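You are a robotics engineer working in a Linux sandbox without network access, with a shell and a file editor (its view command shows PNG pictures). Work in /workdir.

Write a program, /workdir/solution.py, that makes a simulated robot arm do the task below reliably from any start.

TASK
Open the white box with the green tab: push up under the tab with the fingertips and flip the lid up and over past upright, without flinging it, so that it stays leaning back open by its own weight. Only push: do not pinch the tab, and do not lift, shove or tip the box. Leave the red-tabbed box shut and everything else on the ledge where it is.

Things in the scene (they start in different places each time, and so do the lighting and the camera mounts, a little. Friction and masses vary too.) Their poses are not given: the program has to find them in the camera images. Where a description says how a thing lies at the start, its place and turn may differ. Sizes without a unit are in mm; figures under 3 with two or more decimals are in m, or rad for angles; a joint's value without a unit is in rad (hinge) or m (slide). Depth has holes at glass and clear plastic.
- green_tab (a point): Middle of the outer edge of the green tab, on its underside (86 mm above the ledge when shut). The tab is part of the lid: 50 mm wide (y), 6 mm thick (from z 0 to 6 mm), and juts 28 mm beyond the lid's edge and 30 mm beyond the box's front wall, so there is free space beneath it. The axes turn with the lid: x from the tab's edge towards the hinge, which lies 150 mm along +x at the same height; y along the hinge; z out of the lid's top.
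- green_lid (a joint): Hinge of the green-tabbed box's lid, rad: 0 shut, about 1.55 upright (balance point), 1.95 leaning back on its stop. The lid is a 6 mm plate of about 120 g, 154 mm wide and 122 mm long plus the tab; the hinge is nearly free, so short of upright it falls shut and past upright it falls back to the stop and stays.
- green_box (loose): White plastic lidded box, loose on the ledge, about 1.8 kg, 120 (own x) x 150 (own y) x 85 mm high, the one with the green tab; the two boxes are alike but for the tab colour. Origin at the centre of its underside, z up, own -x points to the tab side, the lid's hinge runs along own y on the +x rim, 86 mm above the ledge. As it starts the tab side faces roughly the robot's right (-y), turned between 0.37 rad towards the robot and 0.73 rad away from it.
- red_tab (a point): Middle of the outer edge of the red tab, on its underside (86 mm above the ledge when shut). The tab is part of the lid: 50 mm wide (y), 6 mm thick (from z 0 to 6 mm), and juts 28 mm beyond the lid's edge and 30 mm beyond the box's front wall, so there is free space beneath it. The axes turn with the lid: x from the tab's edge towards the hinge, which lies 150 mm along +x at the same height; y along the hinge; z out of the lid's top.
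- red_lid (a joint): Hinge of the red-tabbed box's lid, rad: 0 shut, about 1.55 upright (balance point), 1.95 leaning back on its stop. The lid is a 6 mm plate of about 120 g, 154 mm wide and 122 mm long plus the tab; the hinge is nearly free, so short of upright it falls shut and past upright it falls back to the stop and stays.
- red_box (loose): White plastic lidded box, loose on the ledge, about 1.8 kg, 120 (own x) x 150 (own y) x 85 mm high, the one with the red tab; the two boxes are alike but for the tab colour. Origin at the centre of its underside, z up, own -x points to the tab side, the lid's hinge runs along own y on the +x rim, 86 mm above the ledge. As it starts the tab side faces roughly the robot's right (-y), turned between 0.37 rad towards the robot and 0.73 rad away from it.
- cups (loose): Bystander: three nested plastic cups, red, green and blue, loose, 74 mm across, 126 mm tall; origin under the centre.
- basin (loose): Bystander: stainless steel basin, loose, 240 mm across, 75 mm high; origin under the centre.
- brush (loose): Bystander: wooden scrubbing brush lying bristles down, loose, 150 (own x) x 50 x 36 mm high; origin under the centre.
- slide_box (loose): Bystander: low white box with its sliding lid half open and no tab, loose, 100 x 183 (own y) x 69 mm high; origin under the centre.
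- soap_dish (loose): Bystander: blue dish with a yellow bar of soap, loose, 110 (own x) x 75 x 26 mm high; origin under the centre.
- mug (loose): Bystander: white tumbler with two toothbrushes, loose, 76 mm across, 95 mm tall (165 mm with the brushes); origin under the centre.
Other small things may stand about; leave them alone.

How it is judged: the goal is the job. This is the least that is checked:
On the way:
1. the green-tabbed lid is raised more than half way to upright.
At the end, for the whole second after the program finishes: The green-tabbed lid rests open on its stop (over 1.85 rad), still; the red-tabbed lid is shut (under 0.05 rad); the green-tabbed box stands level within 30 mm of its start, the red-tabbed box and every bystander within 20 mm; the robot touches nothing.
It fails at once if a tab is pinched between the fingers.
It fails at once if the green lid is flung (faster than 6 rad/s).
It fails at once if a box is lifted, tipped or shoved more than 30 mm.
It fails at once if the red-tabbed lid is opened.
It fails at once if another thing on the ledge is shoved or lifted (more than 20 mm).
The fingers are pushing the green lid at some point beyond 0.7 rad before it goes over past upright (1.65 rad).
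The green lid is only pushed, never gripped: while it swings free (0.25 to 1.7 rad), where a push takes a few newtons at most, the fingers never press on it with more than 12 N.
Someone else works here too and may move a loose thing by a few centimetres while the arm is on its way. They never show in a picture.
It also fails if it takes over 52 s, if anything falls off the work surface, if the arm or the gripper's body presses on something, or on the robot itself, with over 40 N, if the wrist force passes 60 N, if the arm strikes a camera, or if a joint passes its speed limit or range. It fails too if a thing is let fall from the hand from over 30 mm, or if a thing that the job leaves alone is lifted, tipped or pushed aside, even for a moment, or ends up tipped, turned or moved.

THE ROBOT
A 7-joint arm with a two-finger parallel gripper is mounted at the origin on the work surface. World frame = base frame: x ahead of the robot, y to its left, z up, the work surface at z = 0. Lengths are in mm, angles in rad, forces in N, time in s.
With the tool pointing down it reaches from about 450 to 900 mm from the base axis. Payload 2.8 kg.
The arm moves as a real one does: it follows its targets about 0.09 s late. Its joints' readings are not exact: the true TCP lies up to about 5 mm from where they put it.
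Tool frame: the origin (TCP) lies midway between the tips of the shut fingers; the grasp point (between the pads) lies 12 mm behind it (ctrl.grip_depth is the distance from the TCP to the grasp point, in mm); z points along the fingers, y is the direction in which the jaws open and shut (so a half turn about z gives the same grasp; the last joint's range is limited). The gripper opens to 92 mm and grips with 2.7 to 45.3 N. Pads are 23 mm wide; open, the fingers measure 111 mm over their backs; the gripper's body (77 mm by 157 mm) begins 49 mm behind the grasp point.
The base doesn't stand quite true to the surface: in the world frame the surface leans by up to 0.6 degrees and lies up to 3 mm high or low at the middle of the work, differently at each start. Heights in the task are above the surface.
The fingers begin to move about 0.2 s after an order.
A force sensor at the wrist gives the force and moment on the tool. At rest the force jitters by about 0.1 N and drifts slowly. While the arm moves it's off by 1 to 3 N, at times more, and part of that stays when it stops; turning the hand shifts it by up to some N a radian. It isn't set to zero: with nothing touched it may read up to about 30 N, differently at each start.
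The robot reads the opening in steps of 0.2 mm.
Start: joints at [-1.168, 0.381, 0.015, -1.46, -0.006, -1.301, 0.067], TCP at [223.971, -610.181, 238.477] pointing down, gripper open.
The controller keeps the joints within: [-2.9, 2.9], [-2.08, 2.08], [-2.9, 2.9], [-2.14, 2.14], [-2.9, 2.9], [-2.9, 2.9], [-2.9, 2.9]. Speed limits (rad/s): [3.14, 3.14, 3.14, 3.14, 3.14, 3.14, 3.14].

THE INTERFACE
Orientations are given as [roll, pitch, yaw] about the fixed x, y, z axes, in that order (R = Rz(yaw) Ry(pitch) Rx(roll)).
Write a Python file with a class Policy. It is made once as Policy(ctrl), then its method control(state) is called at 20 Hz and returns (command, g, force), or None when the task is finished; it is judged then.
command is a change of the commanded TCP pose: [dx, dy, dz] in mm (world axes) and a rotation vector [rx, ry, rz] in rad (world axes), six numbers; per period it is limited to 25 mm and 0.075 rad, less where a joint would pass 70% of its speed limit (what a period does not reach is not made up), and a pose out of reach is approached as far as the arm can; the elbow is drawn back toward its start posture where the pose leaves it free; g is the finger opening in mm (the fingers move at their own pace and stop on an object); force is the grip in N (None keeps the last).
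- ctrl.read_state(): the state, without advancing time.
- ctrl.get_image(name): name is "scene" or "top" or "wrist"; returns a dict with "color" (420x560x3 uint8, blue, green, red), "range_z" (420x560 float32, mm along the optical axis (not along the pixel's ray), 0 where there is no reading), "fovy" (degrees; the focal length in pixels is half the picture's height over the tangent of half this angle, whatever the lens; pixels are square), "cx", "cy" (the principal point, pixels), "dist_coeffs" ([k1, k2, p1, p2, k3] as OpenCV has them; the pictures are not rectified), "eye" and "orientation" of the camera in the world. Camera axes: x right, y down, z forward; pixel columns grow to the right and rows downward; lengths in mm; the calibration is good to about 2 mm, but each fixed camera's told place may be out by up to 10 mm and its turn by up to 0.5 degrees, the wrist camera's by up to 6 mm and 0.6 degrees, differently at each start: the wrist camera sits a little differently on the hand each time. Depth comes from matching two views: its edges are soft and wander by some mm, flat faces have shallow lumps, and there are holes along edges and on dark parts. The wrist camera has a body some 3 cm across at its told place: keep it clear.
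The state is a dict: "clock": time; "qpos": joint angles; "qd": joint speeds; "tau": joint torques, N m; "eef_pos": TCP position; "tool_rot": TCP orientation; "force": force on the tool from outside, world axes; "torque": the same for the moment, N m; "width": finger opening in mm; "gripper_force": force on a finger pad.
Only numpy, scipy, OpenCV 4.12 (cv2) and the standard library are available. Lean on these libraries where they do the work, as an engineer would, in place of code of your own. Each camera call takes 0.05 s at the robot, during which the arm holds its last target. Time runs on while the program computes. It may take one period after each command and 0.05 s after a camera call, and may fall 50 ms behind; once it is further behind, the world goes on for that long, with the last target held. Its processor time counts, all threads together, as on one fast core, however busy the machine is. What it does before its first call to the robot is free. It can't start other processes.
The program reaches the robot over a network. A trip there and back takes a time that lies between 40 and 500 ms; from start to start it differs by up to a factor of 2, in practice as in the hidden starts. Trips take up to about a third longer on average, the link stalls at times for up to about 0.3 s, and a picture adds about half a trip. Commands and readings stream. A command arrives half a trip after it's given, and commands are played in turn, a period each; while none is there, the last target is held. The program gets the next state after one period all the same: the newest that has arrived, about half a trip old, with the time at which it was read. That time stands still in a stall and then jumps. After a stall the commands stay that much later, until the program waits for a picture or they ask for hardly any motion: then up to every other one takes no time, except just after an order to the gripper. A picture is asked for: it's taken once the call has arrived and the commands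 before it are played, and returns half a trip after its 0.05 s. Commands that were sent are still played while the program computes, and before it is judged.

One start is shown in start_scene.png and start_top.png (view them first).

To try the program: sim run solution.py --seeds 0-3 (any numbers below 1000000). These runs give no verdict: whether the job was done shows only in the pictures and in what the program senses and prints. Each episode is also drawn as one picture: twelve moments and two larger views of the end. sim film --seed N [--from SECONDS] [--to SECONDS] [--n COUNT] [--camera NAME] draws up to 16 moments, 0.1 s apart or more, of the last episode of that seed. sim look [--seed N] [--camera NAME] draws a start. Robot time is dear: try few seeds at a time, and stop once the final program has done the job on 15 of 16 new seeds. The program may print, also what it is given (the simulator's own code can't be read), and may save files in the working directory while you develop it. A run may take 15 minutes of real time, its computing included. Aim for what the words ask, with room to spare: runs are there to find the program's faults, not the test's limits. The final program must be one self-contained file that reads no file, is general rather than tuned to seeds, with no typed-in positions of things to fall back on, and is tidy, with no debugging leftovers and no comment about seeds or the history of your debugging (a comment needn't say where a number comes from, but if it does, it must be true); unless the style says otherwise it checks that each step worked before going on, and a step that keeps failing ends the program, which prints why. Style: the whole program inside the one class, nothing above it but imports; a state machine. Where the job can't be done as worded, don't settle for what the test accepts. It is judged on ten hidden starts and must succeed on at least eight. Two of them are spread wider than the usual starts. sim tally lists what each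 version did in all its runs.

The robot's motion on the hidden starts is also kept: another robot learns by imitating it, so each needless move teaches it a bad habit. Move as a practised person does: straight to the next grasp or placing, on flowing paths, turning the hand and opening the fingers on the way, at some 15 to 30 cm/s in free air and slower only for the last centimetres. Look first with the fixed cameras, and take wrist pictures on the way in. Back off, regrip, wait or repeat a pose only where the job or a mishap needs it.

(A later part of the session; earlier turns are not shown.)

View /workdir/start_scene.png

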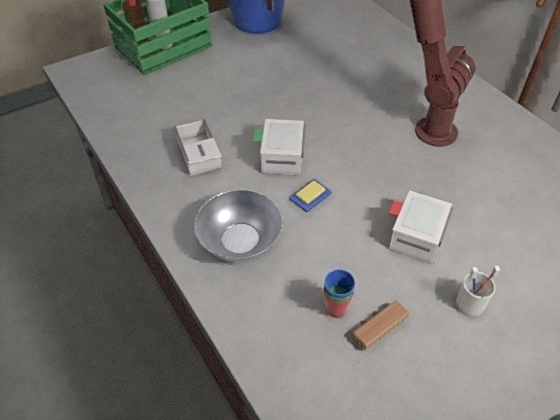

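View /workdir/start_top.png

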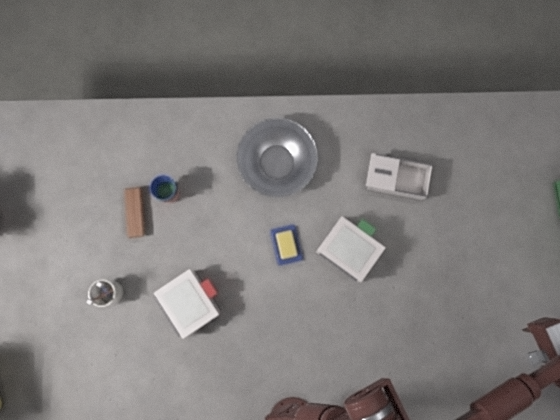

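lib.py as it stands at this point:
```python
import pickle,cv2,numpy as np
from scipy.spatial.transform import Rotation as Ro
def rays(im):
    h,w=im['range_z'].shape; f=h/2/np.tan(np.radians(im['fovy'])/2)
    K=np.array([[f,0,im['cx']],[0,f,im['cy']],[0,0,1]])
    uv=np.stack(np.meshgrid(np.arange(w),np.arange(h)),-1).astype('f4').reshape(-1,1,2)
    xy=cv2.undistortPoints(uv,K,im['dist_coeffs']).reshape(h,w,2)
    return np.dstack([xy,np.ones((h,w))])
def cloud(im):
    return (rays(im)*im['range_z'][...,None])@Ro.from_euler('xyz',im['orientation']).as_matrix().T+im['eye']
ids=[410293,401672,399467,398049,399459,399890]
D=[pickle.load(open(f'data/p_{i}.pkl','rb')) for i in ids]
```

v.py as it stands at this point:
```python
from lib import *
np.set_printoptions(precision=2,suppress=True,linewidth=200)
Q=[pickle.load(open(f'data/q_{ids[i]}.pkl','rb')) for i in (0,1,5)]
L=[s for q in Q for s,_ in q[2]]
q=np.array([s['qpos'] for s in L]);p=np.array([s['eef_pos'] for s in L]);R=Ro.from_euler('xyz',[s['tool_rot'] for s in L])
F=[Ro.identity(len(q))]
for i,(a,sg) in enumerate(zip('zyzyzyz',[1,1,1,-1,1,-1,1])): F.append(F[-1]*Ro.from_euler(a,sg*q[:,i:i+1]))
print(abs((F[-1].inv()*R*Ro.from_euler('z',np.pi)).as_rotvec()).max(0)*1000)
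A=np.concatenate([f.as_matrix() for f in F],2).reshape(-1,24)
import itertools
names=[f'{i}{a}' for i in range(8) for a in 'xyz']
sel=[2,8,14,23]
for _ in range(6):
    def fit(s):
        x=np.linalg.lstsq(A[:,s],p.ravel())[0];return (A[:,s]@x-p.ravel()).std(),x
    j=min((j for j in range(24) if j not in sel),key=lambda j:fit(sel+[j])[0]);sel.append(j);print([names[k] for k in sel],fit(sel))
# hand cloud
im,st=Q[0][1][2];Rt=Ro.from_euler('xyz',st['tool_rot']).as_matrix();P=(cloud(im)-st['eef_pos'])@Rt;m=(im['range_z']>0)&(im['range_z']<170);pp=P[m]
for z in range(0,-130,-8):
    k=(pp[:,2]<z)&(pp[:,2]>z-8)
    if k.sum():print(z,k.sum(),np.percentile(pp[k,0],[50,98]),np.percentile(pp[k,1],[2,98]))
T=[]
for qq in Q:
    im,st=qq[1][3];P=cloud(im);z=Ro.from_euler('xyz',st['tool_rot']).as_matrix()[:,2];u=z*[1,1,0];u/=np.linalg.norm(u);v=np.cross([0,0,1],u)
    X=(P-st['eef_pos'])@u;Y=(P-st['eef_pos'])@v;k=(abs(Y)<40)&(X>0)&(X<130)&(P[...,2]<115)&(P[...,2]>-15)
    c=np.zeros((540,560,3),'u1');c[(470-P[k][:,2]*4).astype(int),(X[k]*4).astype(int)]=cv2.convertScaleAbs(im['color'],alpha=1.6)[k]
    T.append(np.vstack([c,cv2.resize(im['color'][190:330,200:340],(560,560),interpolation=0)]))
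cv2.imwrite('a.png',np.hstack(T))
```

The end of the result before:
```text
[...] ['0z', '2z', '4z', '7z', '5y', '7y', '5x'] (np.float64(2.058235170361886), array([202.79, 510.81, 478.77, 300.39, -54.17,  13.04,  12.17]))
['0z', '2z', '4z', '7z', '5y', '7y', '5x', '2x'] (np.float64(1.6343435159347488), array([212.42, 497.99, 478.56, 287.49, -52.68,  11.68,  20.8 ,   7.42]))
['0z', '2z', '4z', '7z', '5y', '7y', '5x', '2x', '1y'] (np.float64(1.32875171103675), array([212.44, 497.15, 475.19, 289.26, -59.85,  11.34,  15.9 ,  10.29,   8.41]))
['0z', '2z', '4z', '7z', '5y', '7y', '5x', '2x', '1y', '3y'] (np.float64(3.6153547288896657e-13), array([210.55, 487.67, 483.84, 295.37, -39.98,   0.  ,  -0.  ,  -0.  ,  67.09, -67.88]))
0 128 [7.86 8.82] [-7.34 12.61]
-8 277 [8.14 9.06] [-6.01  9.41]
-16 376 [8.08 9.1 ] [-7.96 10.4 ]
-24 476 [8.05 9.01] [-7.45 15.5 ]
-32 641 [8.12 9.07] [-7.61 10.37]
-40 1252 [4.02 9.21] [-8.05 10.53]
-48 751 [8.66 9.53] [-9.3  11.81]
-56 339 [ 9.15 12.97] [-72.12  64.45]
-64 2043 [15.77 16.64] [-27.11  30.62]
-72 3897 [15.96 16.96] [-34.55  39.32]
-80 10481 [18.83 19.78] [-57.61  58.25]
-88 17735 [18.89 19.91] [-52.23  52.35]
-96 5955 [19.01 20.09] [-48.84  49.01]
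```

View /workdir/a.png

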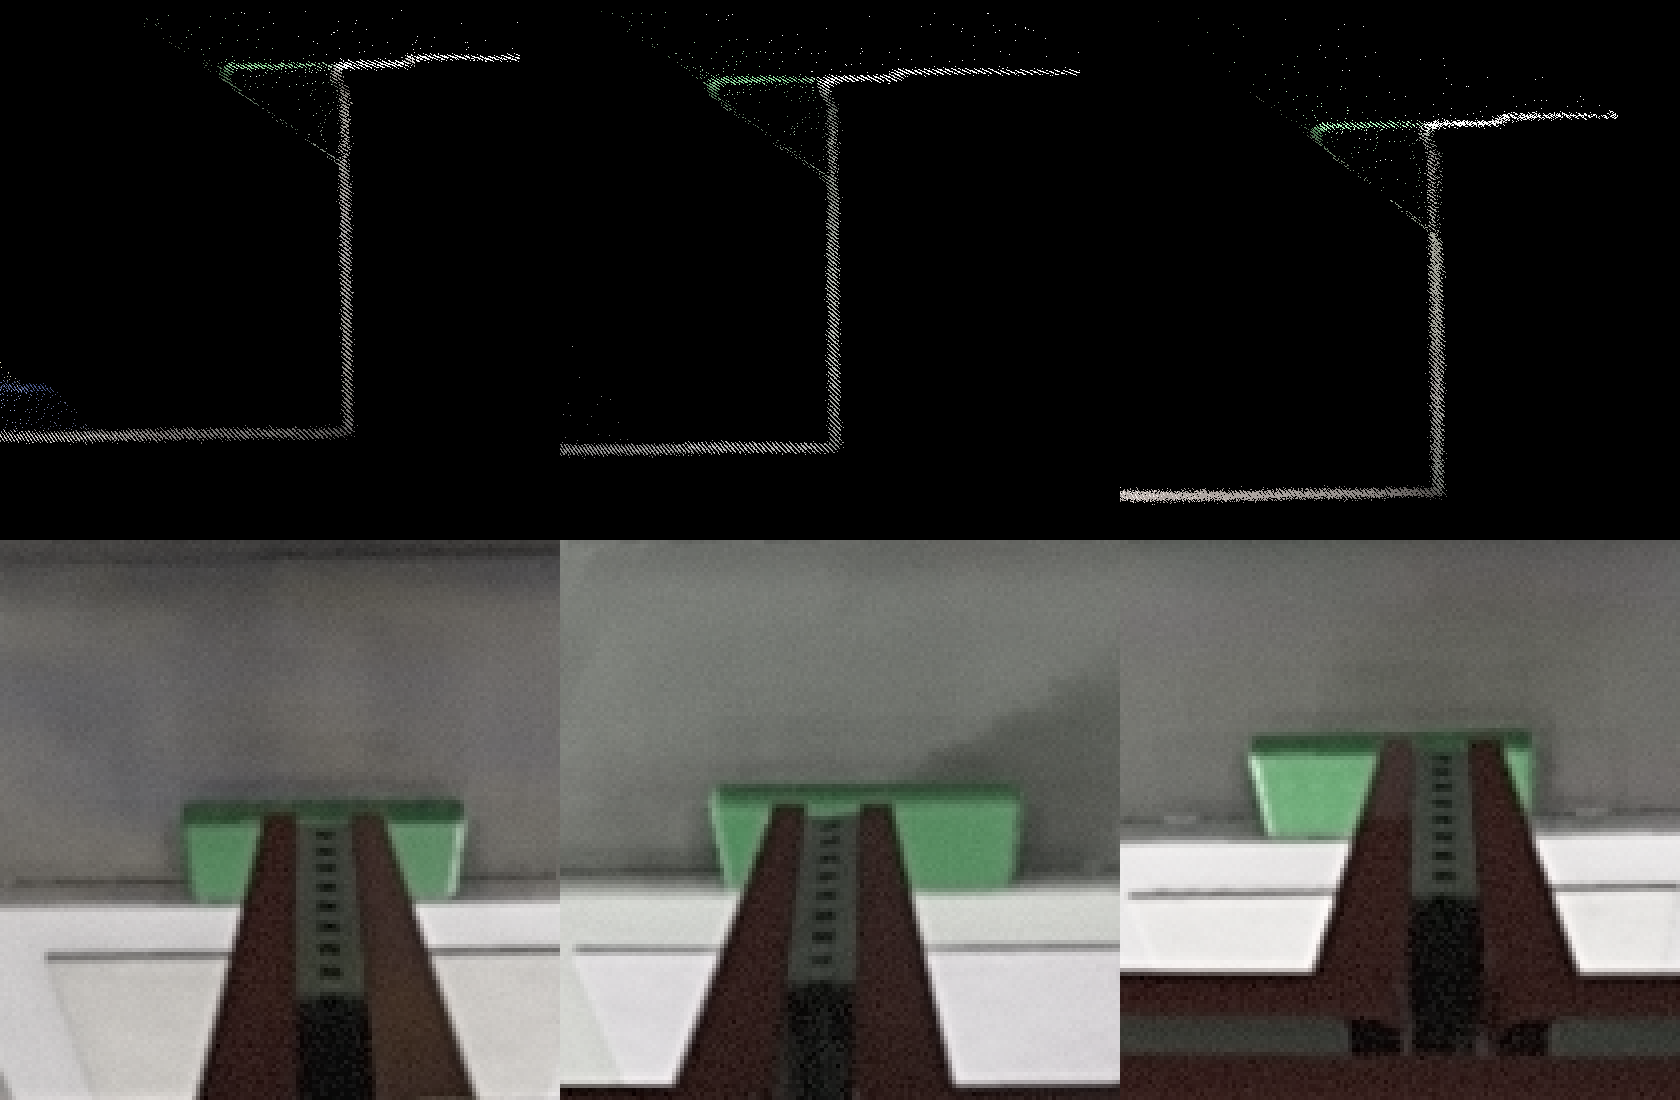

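```bash
cd /workdir; rm pics/look*; for s in $(seq 6 41); do f=$(sim look --seed $s --camera top | awk '{print $2}'); mv $f data/top_$s.png; done; python3 -c "
import cv2,numpy as np
I=[cv2.putText(cv2.imread(f'data/top_{s}.png')[80:400,70:490].copy(),str(s),(5,25),0,.9,(0,255,255),2) for s in range(6,42)]
cv2.imwrite('a.png',cv2.resize(np.vstack([np.hstack(I[i:i+6]) for i in range(0,36,6)]),None,fx=.78,fy=.78,interpolation=3))"
```

View /workdir/a.png

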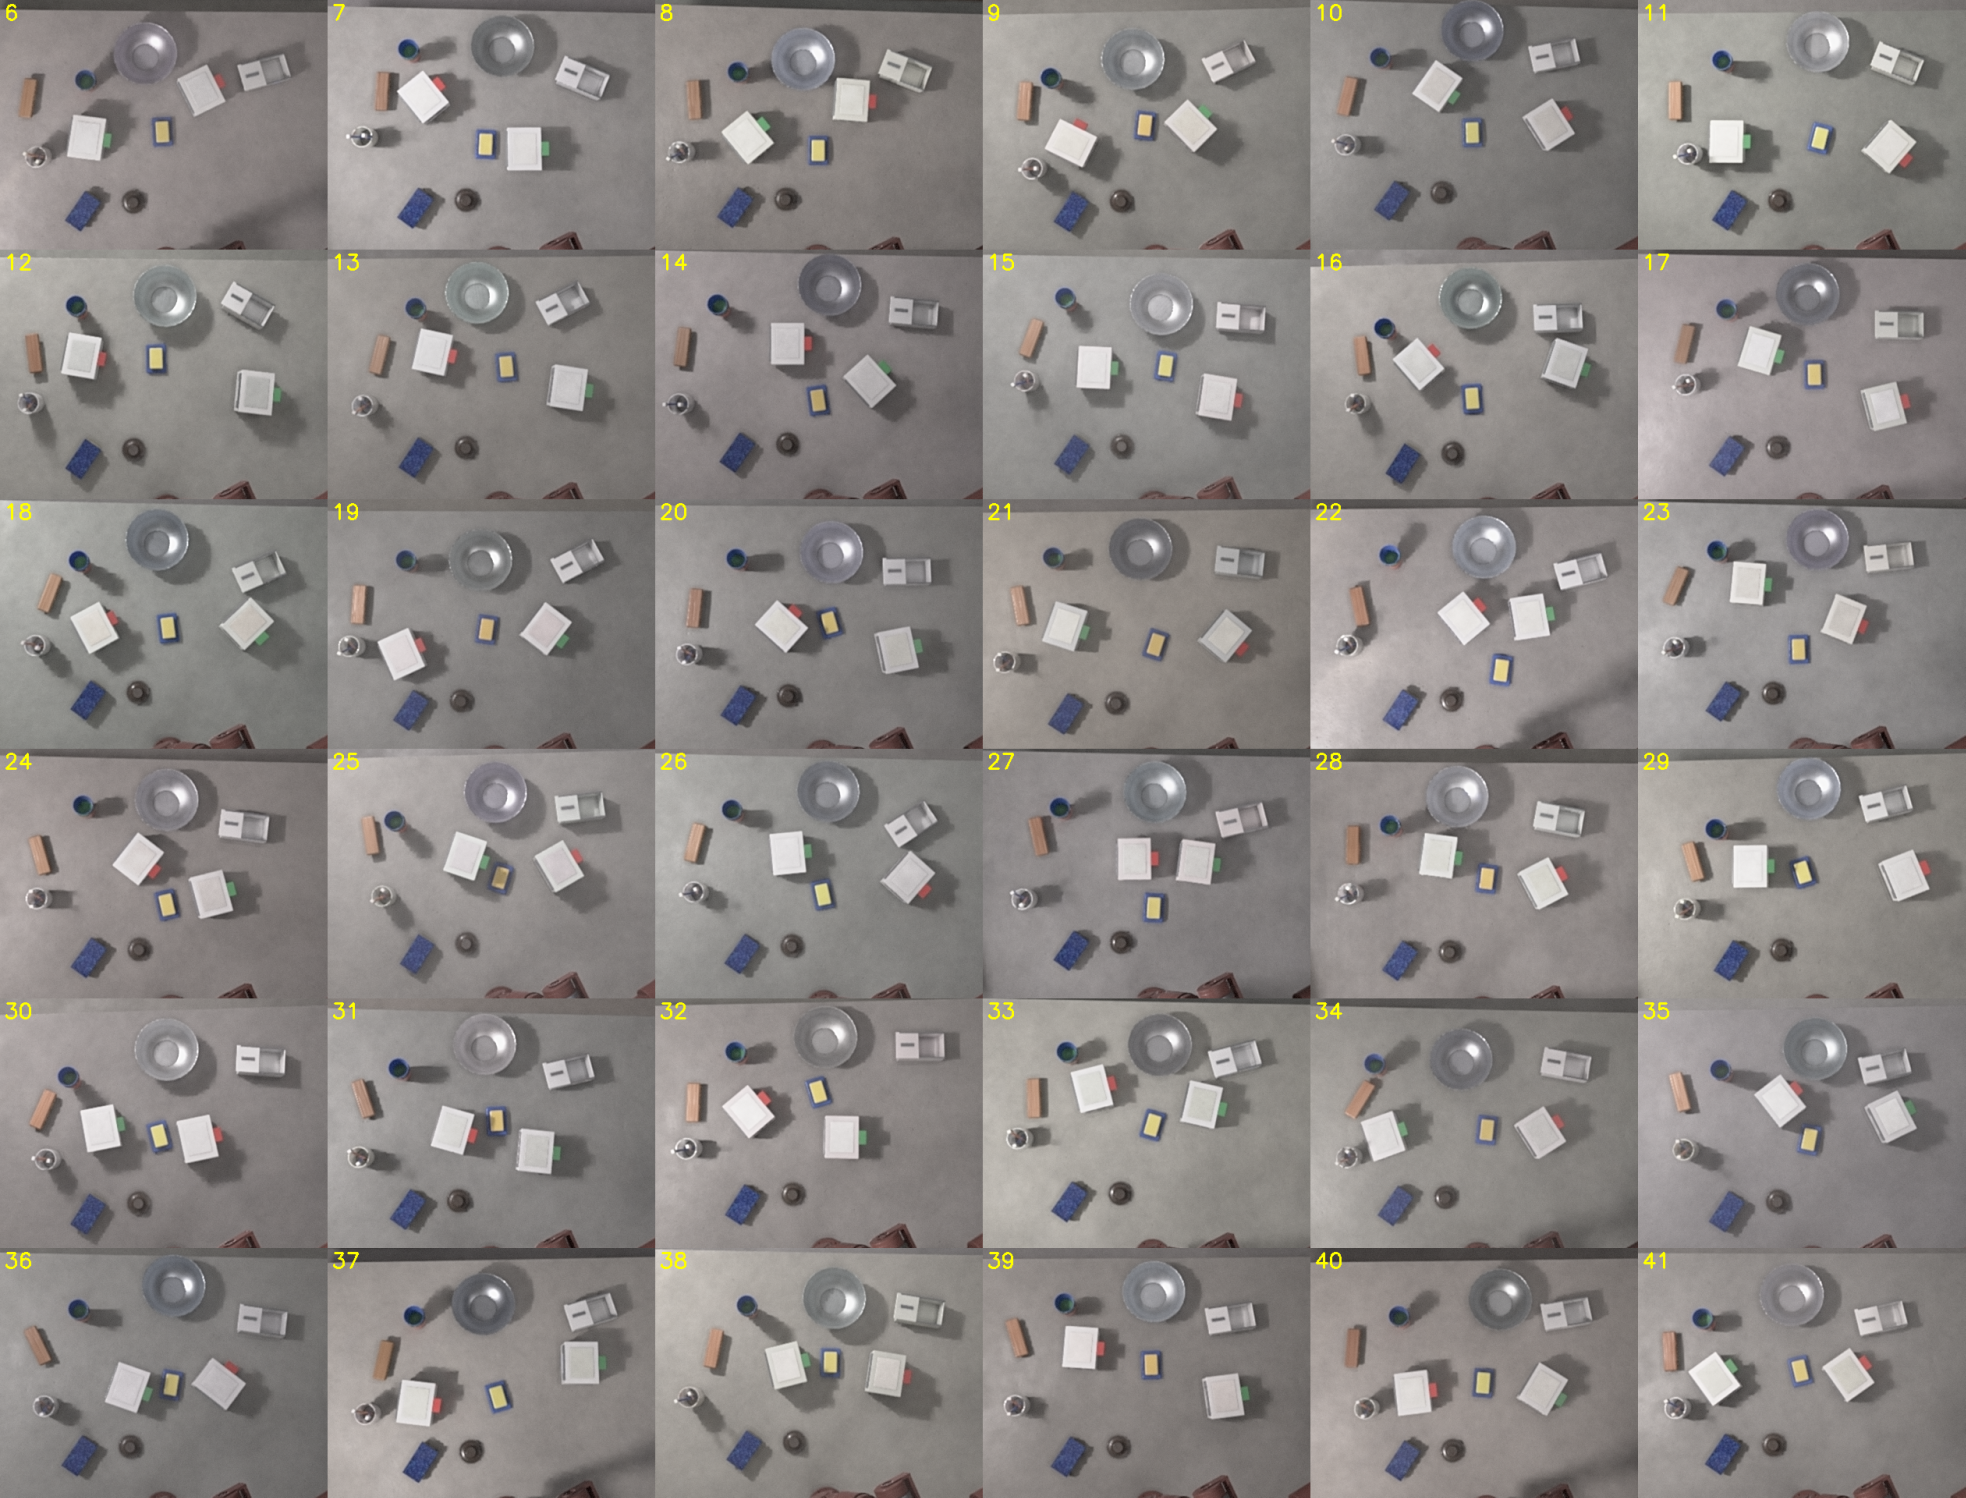

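```bash
cd /workdir; cat > solution.py <<'E'
from collections import deque

import cv2
import numpy as np
from scipy.interpolate import BPoly, interp1d
from scipy.spatial.transform import Rotation, Slerp


class Policy:
    """Flips the green-tabbed lid open with the tips of the shut fingers.

    States: locate -> approach -> insert -> flip -> confirm. Each state checks the
    step before it, queues its own motion and returns the next state (None: stop).

    The "tab frame" is that of the shut lid: origin at the middle of the tab's lower
    outer edge, x towards the hinge, z up. Units are mm, rad, N and s.
    """

    # The box.
    TAB_HEIGHT = 86.0
    TAB_LENGTH = 28.0
    LID_THICKNESS = 6.0
    LID_SIZE = (122.0, 154.0)
    WALL_X = 30.0
    WALL_WIDTH = 150.0
    HINGE_X = 150.0
    PAST_UPRIGHT = 1.65
    OPEN_ANGLE = 1.85

    # The robot. HAND: corners of boxes round the fingers, gripper body and wrist
    # camera in the tool frame, drawn out backwards to cover the way in.
    TIP_HALF_SIZE = np.array([11.5, 6.0, 0.0])
    HAND = np.array([[[-11.5, -10, -300], [11.5, 10, 0]],
                     [[-38.5, -78.5, -300], [38.5, 78.5, -61]],
                     [[0, -25, -300], [86, 25, -124]]])
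    SHOULDER = np.array([0.0, 0.0, 210.0])
    WRIST_TO_TCP = 295.0
    WRIST_REACH = (475.0, 900.0)   # comfortable shoulder-to-wrist distances
    PERIOD = 0.05

    # The push. A posture is the fingers' (downward slope, sideways lean) in degrees.
    POSTURES = [(slope, lean) for slope in range(45, 66, 5) for lean in range(-35, 36, 5)]
    EASY_POSTURE = (50, 0)
    ENGAGEMENT = 21.0      # length of fingertip past the tab's edge
    TAB_GAP = 6.0          # between the fingers and the tab's edge on the way in
    CLEARANCE = 14.0       # wanted between the hand and everything else
    LOOK_HEIGHT = 45.0     # of the TCP above the tab for the wrist picture
    RELEASE_ANGLE = 1.72
    FREE_SPEED = 280.0
    PUSH_SPEED = 170.0
    TOUCH_SPEED = 70.0
    TURN_SPEED = 0.9
    ACCELERATION = 600.0
    FORCE_LIMIT = 8.0
    MAX_FAILURES = 4

    def __init__(self, ctrl):
        self.ctrl = ctrl
        self.next_state = self._locate
        self.failures = 0
        self.rays = {}
        self.queue = deque()       # poses still to be commanded
        self.trail = []            # positions commanded since the look at the tab
        self.force_zero = None     # set while the force guard is armed
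        self.tab = self.axes = self.obstacles = None
        self.posture = self.EASY_POSTURE
        self.pushed_to = 0.0

        state = ctrl.read_state()
        self.pos = np.array(state["eef_pos"], float)   # commanded TCP pose
        self.rot = Rotation.from_euler("xyz", state["tool_rot"])
        self._calibrate_wrist_camera()

    def control(self, state):
        if self.force_zero is not None:
            force = np.linalg.norm(state["force"] - self.force_zero)
            if force > self.FORCE_LIMIT:
                self.next_state = self._back_out(f"the hand met {force:.0f} N of resistance")
        while not self.queue:
            if self.next_state is None:
                return None
            self.next_state = self.next_state()
        pos, rot = self.queue.popleft()
        command = np.r_[pos - self.pos, (rot * self.rot.inv()).as_rotvec()]
        self.pos, self.rot = pos, rot
        self.trail.append(pos)
        return command, 0.0, 10.0

    # ---------------------------------------------------------------- states

    def _locate(self):
        """Find the box and its neighbours with the top camera."""
        points, hsv, valid = self._cloud("top", self.ctrl.get_image("top"))
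        points[..., 2] = self._height_above_ledge(points, valid)
        if not self._find_box(points, hsv, valid):
            return self._retry(self._locate, "no shut green-tabbed box in the top picture")
        self.obstacles = self._neighbours(points[valid])
        return self._approach

    def _approach(self):
        """Swing to just above and before the tab, arriving along the fingers."""
        self._choose_posture()
        rot, look, _ = self._entry(self.posture)
        lead_in = look - rot.apply([0, 0, min(100.0, np.linalg.norm(look - self.pos) / 3)])
        middle = (self.pos + lead_in) / 2
        outward = np.r_[middle[:2], 0] / np.linalg.norm(middle[:2])
        for bulge in range(0, 300, 20):   # curve round the base only as far as the elbow needs
            knots = np.array([self.pos, middle + bulge * outward, lead_in, look])
            path = BPoly(knots[:, None], [0, 1])(np.linspace(0, 1, 120))
            strain = self._overreach(path, self._turn_along(path, rot))
            if strain.max() <= max(strain[0], strain[-1]) + 5:
                break
        self._move(path, self.FREE_SPEED, rot)
        return self._insert

    def _insert(self):
        """Measure the box from close by, then slide the fingertips in under the tab."""
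        points, hsv, (self.pos, self.rot) = self._wrist_view()
        if not (self._find_tab(points, hsv) and self._fit_front_wall(points)):
            away = self.pos - 80 * self.axes[:, 0] + [0, 0, 60]
            self._move(np.linspace(self.pos, away, 40), self.FREE_SPEED)
            return self._retry(self._locate, "the wrist camera does not see the box")
        self.obstacles = np.vstack([self.obstacles, self._neighbours(points)])
        self._choose_posture()
        rot, look, under = self._entry(self.posture)
        if self._clearance(under, rot) <= 0:
            return self._retry(self._locate, "no room for the hand in front of the tab")

        # Take up the correction while above the lid; the rest is straight.
        lined_up = look + 0.4 * (under - look)
        knots = np.array([self.pos, (look + lined_up) / 2, lined_up])
        path = np.vstack([BPoly(knots[:, None], [0, 1])(np.linspace(0, 1, 40)),
                          np.linspace(lined_up, under, 40)[1:]])
        to_go = np.linalg.norm(path - under, axis=1)
        speed = np.interp(to_go, [20, 50], [self.TOUCH_SPEED, self.PUSH_SPEED])
        self._move(path, speed, rot, turned_by=0.5)
        self.trail = [self.pos]
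        self.force_zero = np.array(self.ctrl.read_state()["force"])
        return self._flip

    def _flip(self):
        """Check that the fingertips are under the tab, then carry it over the hinge."""
        points, _, (pos, rot) = self._wrist_view()
        if not self._fit_front_wall(points):
            return self._back_out("the box is no longer in front of the fingers")
        x, y, z = self._to_tab(pos + self._tip_corner(rot, self.posture))
        if not (5 < x < self.WALL_X and abs(y) < 20 and z < 0):
            return self._back_out("the fingertips are not under the tab")
        self._push_lid(0.0, self.RELEASE_ANGLE)
        return self._confirm

    def _confirm(self):
        """Watch the lid fall away from the fingers and come to rest on its stop."""
        angle = 0.0
        for _ in range(8):
            before, angle = angle, self._lid_angle(self._wrist_view()[0])
            if min(before, angle) > self.OPEN_ANGLE and abs(angle - before) < 0.03:
                print(f"Done: the lid rests open at {angle:.2f} rad.")
                return None
        if angle > self.PAST_UPRIGHT:
            print(f"Giving up: something holds the lid at {angle:.2f} rad, short of its stop.")
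            return None
        if angle > 1.2 and self.pushed_to == self.RELEASE_ANGLE:
            self._push_lid(self.pushed_to, self.pushed_to + self.RELEASE_ANGLE - angle)
            return self._retry(self._confirm, "the lid still leans on the fingers")
        return self._back_out("the lid did not go over")

    def _retry(self, state, reason):
        self.failures += 1
        if self.failures >= self.MAX_FAILURES:
            print(f"Giving up: {reason}.")
            return None
        print(f"Trying again: {reason}.")
        return state

    def _back_out(self, reason):
        """Retrace the way in, which also lowers a part-raised lid gently."""
        self.force_zero = None
        self.queue.clear()
        self._move(np.array(self.trail[::-1]), self.PUSH_SPEED)
        return self._retry(self._insert, reason)

    # -------------------------------------------------------------- planning

    def _to_tab(self, points):
        return (points - self.tab) @ self.axes

    def _to_world(self, points):
        return points @ self.axes.T + self.tab

    def _set_heading(self, direction):
        c, s = direction[:2] / np.linalg.norm(direction[:2])
        self.axes = np.array([[c, -s, 0], [s, c, 0], [0, 0, 1]])

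    def _hand_rotation(self, posture):
        """Fingers sloping down towards the box, jaws level, camera underneath."""
        slope, lean = np.radians(posture)
        fingers = self.axes @ [np.cos(slope), np.tan(lean), -np.sin(slope)]
        jaws = np.cross([0, 0, 1], fingers)
        frame = np.column_stack([np.cross(jaws, fingers), jaws, fingers])
        return Rotation.from_matrix(frame / np.linalg.norm(frame, axis=0))

    def _tip_corner(self, rot, posture):
        """World offset from the TCP to the part of the fingertips that meets the lid."""
        slope = np.radians(posture[0])
        towards_lid = rot.inv().apply(self.axes @ [np.sin(slope), 0, np.cos(slope)])
        return rot.apply(np.sign(towards_lid.round(1)) * self.TIP_HALF_SIZE)

    def _arc(self, angles, posture):
        """TCP positions that hold the lid at the given angles.

        The tab's edge rides on the side of the fingertips until the lid is as steep
        as the fingers; from there on the very tips bear on the tab's underside.
        """
        slope, lean = np.radians(posture)
        bearing = np.maximum(angles, slope)
        tips = np.column_stack([
            self.HINGE_X * (1 - np.cos(angles)) + self.ENGAGEMENT * np.cos(bearing),
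            np.full(len(angles), self.ENGAGEMENT * np.tan(lean) / 2),
            self.HINGE_X * np.sin(angles) - self.ENGAGEMENT * np.sin(bearing)])
        return self._to_world(tips) - self._tip_corner(self._hand_rotation(posture), posture)

    def _entry(self, posture):
        """The hand's rotation and both ends of its straight way in under the tab."""
        rot = self._hand_rotation(posture)
        drop = self.TAB_GAP / np.cos(np.radians(posture[0]))
        under = self._arc(np.zeros(1), posture)[0] - [0, 0, drop]
        fingers = rot.apply([0, 0, 1])
        look = under + fingers * (self.tab[2] + self.LOOK_HEIGHT - under[2]) / fingers[2]
        return rot, look, under

    def _overreach(self, positions, rot):
        """How far the wrist lies outside its comfortable range at each TCP position."""
        wrist = positions - rot.apply([0, 0, self.WRIST_TO_TCP])
        distance = np.linalg.norm(wrist - self.SHOULDER, axis=1)
        return np.abs(distance - np.clip(distance, *self.WRIST_REACH))

    def _clearance(self, pos, rot):
        """Least distance from the hand to the neighbours and the shut lid's front edge."""
        corner = np.array([self.TAB_LENGTH, self.LID_SIZE[1] / 2, self.LID_THICKNESS])
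        lid_edge = self._to_world(np.linspace(corner, corner * [1, -1, 1], 20))
        local = ((np.vstack([self.obstacles, lid_edge]) - pos) @ rot.as_matrix())[:, None]
        outside = local - np.clip(local, self.HAND[:, 0], self.HAND[:, 1])
        return np.linalg.norm(outside, axis=2).min()

    def _choose_posture(self):
        """Change the posture as little as clearance and the arm's reach allow."""
        changes = np.linalg.norm(np.subtract(self.POSTURES, self.posture), axis=1)
        least = np.inf
        for change, posture in sorted(zip(changes, self.POSTURES)):
            if change >= least:
                break
            rot, look, under = self._entry(posture)
            way = np.vstack([look, under, self._arc(np.linspace(0, self.RELEASE_ANGLE, 5), posture)])
            squeeze = max(0.0, self.CLEARANCE - self._clearance(under, rot))
            cost = change + self._overreach(way, rot).max() + squeeze ** 2
            if cost < least:
                least, self.posture = cost, posture

    # ---------------------------------------------------------------- motion

    def _push_lid(self, start, end):
        """Queue the arc between two lid angles, slow at the first touch and at upright."""
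        angles = np.linspace(start, end, 90)
        arc = self._arc(angles, self.posture)
        rise = np.linspace(self.pos, arc[0], 10, endpoint=False)
        speed = np.interp(np.r_[np.full(len(rise), start), angles], [0.03, 0.2, 1.25, 1.55],
                          [self.TOUCH_SPEED, self.PUSH_SPEED, self.PUSH_SPEED, self.TOUCH_SPEED])
        self._move(np.vstack([rise, arc]), speed)
        self.pushed_to = end

    def _turn_along(self, path, rot, turned_by=0.9):
        """Rotations that ease from the present one to rot over a share of the path."""
        travelled = np.r_[0, np.cumsum(np.linalg.norm(np.diff(path, axis=0), axis=1) + 1e-6)]
        share = np.minimum(travelled / (turned_by * travelled[-1]), 1.0)
        return Slerp([0, 1], Rotation.concatenate([self.rot, rot]))(np.sin(share * np.pi / 2) ** 2)

    def _move(self, path, speed_limit, rot=None, turned_by=0.9):
        """Queue a dense path from rest to rest, within the speed and acceleration limits."""
        if len(path) < 3:
            return
        rots = self._turn_along(path, self.rot if rot is None else rot, turned_by)
        speed = np.ones(len(path)) * speed_limit
        turns = (rots[1:] * rots[:-1].inv()).magnitude()
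        steps = np.maximum(np.linalg.norm(np.diff(path, axis=0), axis=1),
                           turns * speed[1:] / self.TURN_SPEED) + 1e-6
        speed[[0, -1]] = 0.0
        gain = 2 * self.ACCELERATION * np.r_[0, np.cumsum(steps)]
        speed = np.sqrt((speed ** 2 + np.abs(gain - gain[:, None])).min(axis=1))
        times = np.r_[0, np.cumsum(2 * steps / (speed[1:] + speed[:-1]))]
        ticks = np.linspace(0, times[-1], int(np.ceil(times[-1] / self.PERIOD)) + 1)[1:]
        self.queue.extend(zip(interp1d(times, path, axis=0)(ticks), Slerp(times, rots)(ticks)))

    # ------------------------------------------------------------ perception

    def _cloud(self, name, image, stride=1):
        """Per pixel: world point, HSV colour, and whether the depth can be trusted."""
        if name not in self.rays:
            height, width = image["range_z"].shape
            focal = height / 2 / np.tan(np.radians(image["fovy"]) / 2)
            lens = np.array([[focal, 0, image["cx"]], [0, focal, image["cy"]], [0, 0, 1]])
            pixels = np.dstack(np.meshgrid(np.arange(0.0, width, stride), np.arange(0.0, height, stride)))
            flat = cv2.undistortPoints(pixels.reshape(-1, 1, 2), lens, np.asarray(image["dist_coeffs"]))
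            self.rays[name] = np.dstack([flat.reshape(pixels.shape), np.ones(pixels.shape[:2])])
        depth = cv2.medianBlur(image["range_z"], 3)
        valid = cv2.morphologyEx(depth, cv2.MORPH_GRADIENT, np.ones((3, 3))) < 0.04 * depth
        hsv = cv2.cvtColor(image["color"], cv2.COLOR_BGR2HSV)
        turn = Rotation.from_euler("xyz", image["orientation"]).as_matrix()
        used = np.s_[::stride, ::stride]
        points = (self.rays[name] * depth[used][..., None]) @ turn.T + image["eye"]
        return points, hsv[used], valid[used]

    def _calibrate_wrist_camera(self):
        """Note the camera's told mount, and its error from where it sees the open fingers."""
        image = self.ctrl.get_image("wrist")
        self.mount_pos = self.rot.inv().apply(image["eye"] - self.pos)
        self.mount_rot = self.rot.inv() * Rotation.from_euler("xyz", image["orientation"])
        points, _, valid = self._cloud("wrist", image, stride=2)
        x, y, z = self.rot.inv().apply(points[valid] - self.pos).T
        pads = (np.abs(x) < 25) & (np.abs(y) < 70) & (-33 < z) & (z < -8)
        sides = [pads & (y > 0), pads & (y < 0)]
        self.mount_error = np.zeros(3)
        if min(side.sum() for side in sides) < 20:
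            print("The fingers do not show in the wrist picture: using the told camera mount.")
            return
        self.mount_error[0] = np.mean([np.percentile(x[side], 85) for side in sides]) - self.TIP_HALF_SIZE[0]
        self.mount_error[1] = np.mean([np.median(y[side]) for side in sides])

    def _wrist_view(self):
        """World points other than the hand, their colours, and the TCP pose at the exposure."""
        image = self.ctrl.get_image("wrist")
        rot = Rotation.from_euler("xyz", image["orientation"]) * self.mount_rot.inv()
        pos = image["eye"] - rot.apply(self.mount_pos)
        points, hsv, valid = self._cloud("wrist", image, stride=2)
        points = points - rot.apply(self.mount_error)
        local = (points - pos) @ rot.as_matrix()
        hand = np.bitwise_or.reduce([cv2.inRange(local, low - 3, high + 3) for low, high in self.HAND[:2]])
        valid = valid & (cv2.dilate(hand, np.ones((5, 5))) == 0)
        return points[valid], hsv[valid], (pos, rot)

    @staticmethod
    def _is_green(hsv):
        return (hsv[..., 0] > 48) & (hsv[..., 0] < 82) & (hsv[..., 1] > 50) & (hsv[..., 2] > 35)

    @staticmethod
    def _height_above_ledge(points, valid):
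        sample = points[::4, ::4][valid[::4, ::4]]
        terms = np.c_[sample[:, :2], np.ones(len(sample))]
        plane = np.zeros(3)
        for tolerance in (30, 12, 8):
            near = np.abs(sample[:, 2] - terms @ plane) < tolerance
            plane = np.linalg.lstsq(terms[near], sample[near, 2], rcond=None)[0]
        return points[..., 2] - points[..., :2] @ plane[:2] - plane[2]

    @staticmethod
    def _blobs(points, mask, least_pixels):
        """The xy points of each connected patch of the mask that is large enough."""
        count, labels, stats, _ = cv2.connectedComponentsWithStats(mask.astype(np.uint8))
        xy, labels = points[mask][:, :2].astype(np.float32), labels[mask]
        return [xy[labels == i] for i in range(1, count) if stats[i, cv2.CC_STAT_AREA] >= least_pixels]

    def _find_box(self, points, hsv, valid):
        """Set the tab frame from the green patch and white plate that best match the lid."""
        off_lid = np.abs(points[..., 2] - self.TAB_HEIGHT - self.LID_THICKNESS)
        white = (valid & (off_lid < 13) & (hsv[..., 1] < 45)).astype(np.uint8)
        plates = self._blobs(points, cv2.morphologyEx(white, cv2.MORPH_OPEN, np.ones((5, 5))) > 0, 600)
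        least, best = 70.0, None
        for patch in self._blobs(points, self._is_green(hsv) & (off_lid < 30), 25):
            middle = patch.mean(axis=0)
            for plate in plates:
                plate = plate[np.linalg.norm(plate - middle, axis=1) < 170]
                if len(plate) < 600:
                    continue
                centre, size, degrees = cv2.minAreaRect(plate)
                turns = np.radians(degrees + 90 * np.arange(4))
                sides = np.c_[np.cos(turns), np.sin(turns)]
                heading = sides[np.argmax(sides @ (centre - middle))]
                misfit = (np.abs(np.sort(size) - self.LID_SIZE).sum()
                          + 2 * np.linalg.norm(centre - middle - heading * self.HINGE_X / 2))
                if misfit < least:
                    least, best = misfit, (middle, heading)
        if best is None:
            return False
        middle, heading = best
        self.tab = np.r_[middle - heading * self.TAB_LENGTH / 2, self.TAB_HEIGHT]
        self._set_heading(heading)
        return True

    def _find_tab(self, points, hsv):
        """Shift the tab frame onto the green patch that the wrist camera sees near it."""
        green = self._to_tab(points[self._is_green(hsv)])
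        green = green[(np.hypot(green[:, 0], green[:, 1]) < 110)
                      & (np.abs(green[:, 2] - self.LID_THICKNESS) < 20)]
        if len(green):
            green = green[np.linalg.norm(green - np.median(green, axis=0), axis=1) < 50]
        if len(green) < 20:
            return False
        x, y = np.percentile(green[:, :2], [2, 98], axis=0).mean(axis=0)
        top = np.median(green[:, 2])
        self.tab = self._to_world(np.array([x - self.TAB_LENGTH / 2, y, top - self.LID_THICKNESS]))
        return True

    def _fit_front_wall(self, points):
        """Refine the tab frame's heading and place from the wall below the tab."""
        local = self._to_tab(points)
        band = local[(-50 < local[:, 2]) & (local[:, 2] < -8), :2] - [self.WALL_X, 0]
        band = band[(np.abs(band) < [50, 115]).all(axis=1)]
        core = band[(np.abs(band) < [25, 55]).all(axis=1)]
        if len(core) < 60:
            return False
        along, anchor = cv2.fitLine(core.astype(np.float32), cv2.DIST_L1, 0, 0.01, 0.01).reshape(2, 2)
        along = along * np.sign(along[1])
        inward = np.array([along[1], -along[0]])
        wall = band[np.abs((band - anchor) @ inward) < 2.5]
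        if len(wall) < 0.6 * len(core) or inward[0] < 0.85:
            return False
        ends = np.percentile((wall - anchor) @ along, [0.5, 99.5])
        whole_wall_seen = abs(np.ptp(ends) - self.WALL_WIDTH) < 12
        middle = anchor + along * (ends.mean() if whole_wall_seen else -anchor @ along)
        self.tab = self._to_world(np.r_[middle + [self.WALL_X, 0] - self.WALL_X * inward, 0])
        self._set_heading(self.axes[:2, :2] @ inward)
        return True

    def _neighbours(self, points):
        """Thinned-out points of whatever stands near the tab, the box itself left out."""
        x, y, z = self._to_tab(points).T
        box = (x > self.TAB_LENGTH - 14) & (x < self.HINGE_X + 20) & (np.abs(y) < self.LID_SIZE[1] / 2 + 14)
        tab = (x > -16) & (x < self.TAB_LENGTH) & (np.abs(y) < 40)
        standing = (z > 18 - self.TAB_HEIGHT) & (z < 100)
        near = points[standing & (np.hypot(x, y) < 250) & ~box & ~tab]
        _, first = np.unique(np.round(near / 6) @ [1e6, 1e3, 1], return_index=True)
        return near[first]

    def _lid_angle(self, points):
        """The angle of the lid about its hinge; 0 if no raised lid is in view."""
        x, y, z = self._to_tab(points).T
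        radius = np.hypot(self.HINGE_X - x, z)
        lid = (np.abs(y) < 60) & (z > 15) & (radius > 50) & (radius < 115)
        return np.median(np.arctan2(z[lid], self.HINGE_X - x[lid])) if lid.sum() > 100 else 0.0
E
cat > dbg_tail.py <<'E'

import time, pickle
_P = Policy
class Policy(_P):
    def __init__(s, ctrl):
        np.set_printoptions(precision=1, suppress=True)
        s.ims=[]; s.log=[]; s.fmax=0
        class C:
            def read_state(_): return ctrl.read_state()
            def get_image(_, n):
                im=ctrl.get_image(n); s.ims.append((n,im)); return im
        super().__init__(C()); print('mount', s.mount_error)
    def control(s, st):
        if s.force_zero is not None: s.fmax=max(s.fmax,np.linalg.norm(st['force']-s.force_zero))
        n=s.next_state; t=time.process_time(); r=super().control(st); s.log.append((st,s.pos))
        if n!=s.next_state and s.tab is not None:
            rot,look,under=s._entry(s.posture); q=s.ctrl.read_state()
            print('%.2f'%st['clock'],n.__name__,'cpu %.0f'%(1e3*(time.process_time()-t)),'tab',s.tab,'yaw %.3f'%np.arctan2(s.axes[1,0],s.axes[0,0]),s.posture,'clr %.0f'%s._clearance(under,rot),'tip',s._to_tab(q['eef_pos']+s._tip_corner(rot,s.posture)))
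        if r is None:
            Q=np.array([a['qpos'] for a,_ in s.log]); print('fmax %.1f'%s.fmax,'q4 %.2f %.2f q6 %.2f %.2f |q5| %.2f |q7| %.2f'%(Q[:,3].min(),Q[:,3].max(),Q[:,5].min(),Q[:,5].max(),abs(Q[:,4]).max(),abs(Q[:,6]).max()))
            pickle.dump((s.ims,s.log),open('data/r_%d.pkl'%int(s.ims[1][1]['eye'][0]*1000),'wb'))
        return r
E
cat > off.py <<'E'
from lib import *
from solution import Policy
import time
np.set_printoptions(precision=1,suppress=True,linewidth=200)
class C:
    def __init__(s,d): s.d=dict(d)
    def read_state(s): return s.d['st']
    def get_image(s,n): return s.d[n]
for i,d in enumerate(D):
    c=C(d);p=Policy(c);t=time.time();p.control(d['st']);print(i,p.mount_error,p.tab,np.arctan2(*p.axes[1::-1,0]).round(3),p.posture,len(p.queue)/20,len(p.obstacles),round(time.time()-t,3))
    if i in(0,1,5):
        q=pickle.load(open(f'data/q_{ids[i]}.pkl','rb'));ob=p.obstacles
        for k in(2,3,4,6):
            c.d['wrist']=q[1][k][0];p.queue.clear();p.obstacles=ob;t=time.time();p._insert();r,l,u=p._entry(p.posture);print('    ',p.tab,np.arctan2(*p.axes[1::-1,0]).round(3),p.posture,p._clearance(u,r).round(),round(time.time()-t,3),len(p.queue))
p.obstacles=np.zeros((0,3))
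for x,y in((400,300),(420,180),(470,150),(450,-150),(620,-300),(450,-400)):
    o=[]
    for yaw in(-.9,-.6,-.3,0,.4,.8,1.1):
        h=np.array([-np.sin(yaw),np.cos(yaw)]);p._set_heading(h);p.tab=np.r_[[x,y]-90*h,86];p.posture=(50,0);p._choose_posture();r,l,u=p._entry(p.posture)
        o.append('%s %d c%d'%(p.posture,p._overreach(np.array([l,u]),r).max(),p._clearance(u,r)))
    print(x,y,o)
E
python3 off.py
```

```text
0 [-3.2  1.   0. ] [511.3  80.6  86. ] 1.038 (55, 10) 2.95 1159 0.074
     [507.2  77.1  93.1] 1.054 (55, 10) 29.0 0.023 28
     [507.1  77.1  93. ] 1.053 (55, 10) 30.0 0.015 24
     [506.9  77.3  92.9] 1.05 (55, 10) 29.0 0.014 24
     [506.8  77.4  92.7] 1.051 (55, 10) 30.0 0.014 22
1 [-2.4 -5.2  0. ] [ 614.8 -260.5   86. ] 2.136 (60, 0) 2.45 1119 0.053
     [ 620.1 -278.9   90.1] 2.144 (60, 0) 17.0 0.013 25
     [ 620.4 -279.1   89.9] 2.143 (60, 0) 17.0 0.017 20
     [ 620.5 -279.    89.8] 2.143 (60, 0) 17.0 0.016 20
     [ 620.5 -279.3   89.8] 2.143 (60, 0) 18.0 0.018 20
2 [-4.4 -0.2  0. ] [583.3 138.1  86. ] 1.572 (50, 0) 3.25 1054 0.056
3 [ 0.1 -0.7  0. ] [ 585.8 -271.8   86. ] 2.1 (50, 0) 2.3 799 0.04
4 [ 1.1 -0.9  0. ] [499.6 113.5  86. ] 0.996 (55, 15) 3.05 884 0.06
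5 [4.  0.5 0. ] [ 390.4 -358.6   86. ] 1.586 (50, 0) 1.6 6 0.043
     [ 394.6 -361.3   82.4] 1.615 (50, 0) 31.0 0.013 28
     [ 393.9 -361.5   82.4] 1.611 (50, 0) 31.0 0.013 22
     [ 394.  -361.5   82.2] 1.609 (50, 0) 31.0 0.013 22
     [ 394.7 -361.7   82.2] 1.609 (50, 0) 31.0 0.014 20
400 300 ['(65, 15) 160 c14', '(65, 15) 111 c14', '(50, 25) 34 c13', '(50, 15) 0 c26', '(50, 0) 0 c31', '(50, 0) 0 c31', '(50, 0) 0 c31']
420 180 ['(65, 15) 161 c14', '(50, 25) 85 c13', '(50, 25) 3 c13', '(50, 10) 0 c30', '(50, 0) 0 c31', '(50, 0) 0 c31', '(50, 0) 0 c31']
470 150 ['(65, 15) 111 c14', '(50, 25) 29 c13', '(50, 15) 0 c26', '(50, 0) 0 c31', '(50, 0) 0 c31', '(50, 0) 0 c31', '(50, 0) 0 c31']
450 -150 ['(55, 15) 0 c23', '(50, 0) 0 c31', '(50, 0) 0 c31', '(50, 0) 0 c31', '(50, 0) 0 c31', '(50, 0) 0 c31', '(50, 0) 0 c31']
620 -300 ['(50, 0) 0 c31', '(50, 0) 0 c31', '(50, 0) 0 c31', '(50, 0) 3 c31', '(65, -5) 2 c27', '(65, -15) 31 c14', '(65, 0) 62 c33']
450 -400 ['(50, 0) 0 c31', '(50, 0) 0 c31', '(50, 0) 0 c31', '(50, 0) 0 c31', '(55, -5) 0 c31', '(60, 0) 2 c33', '(60, 0) 0 c33']
```

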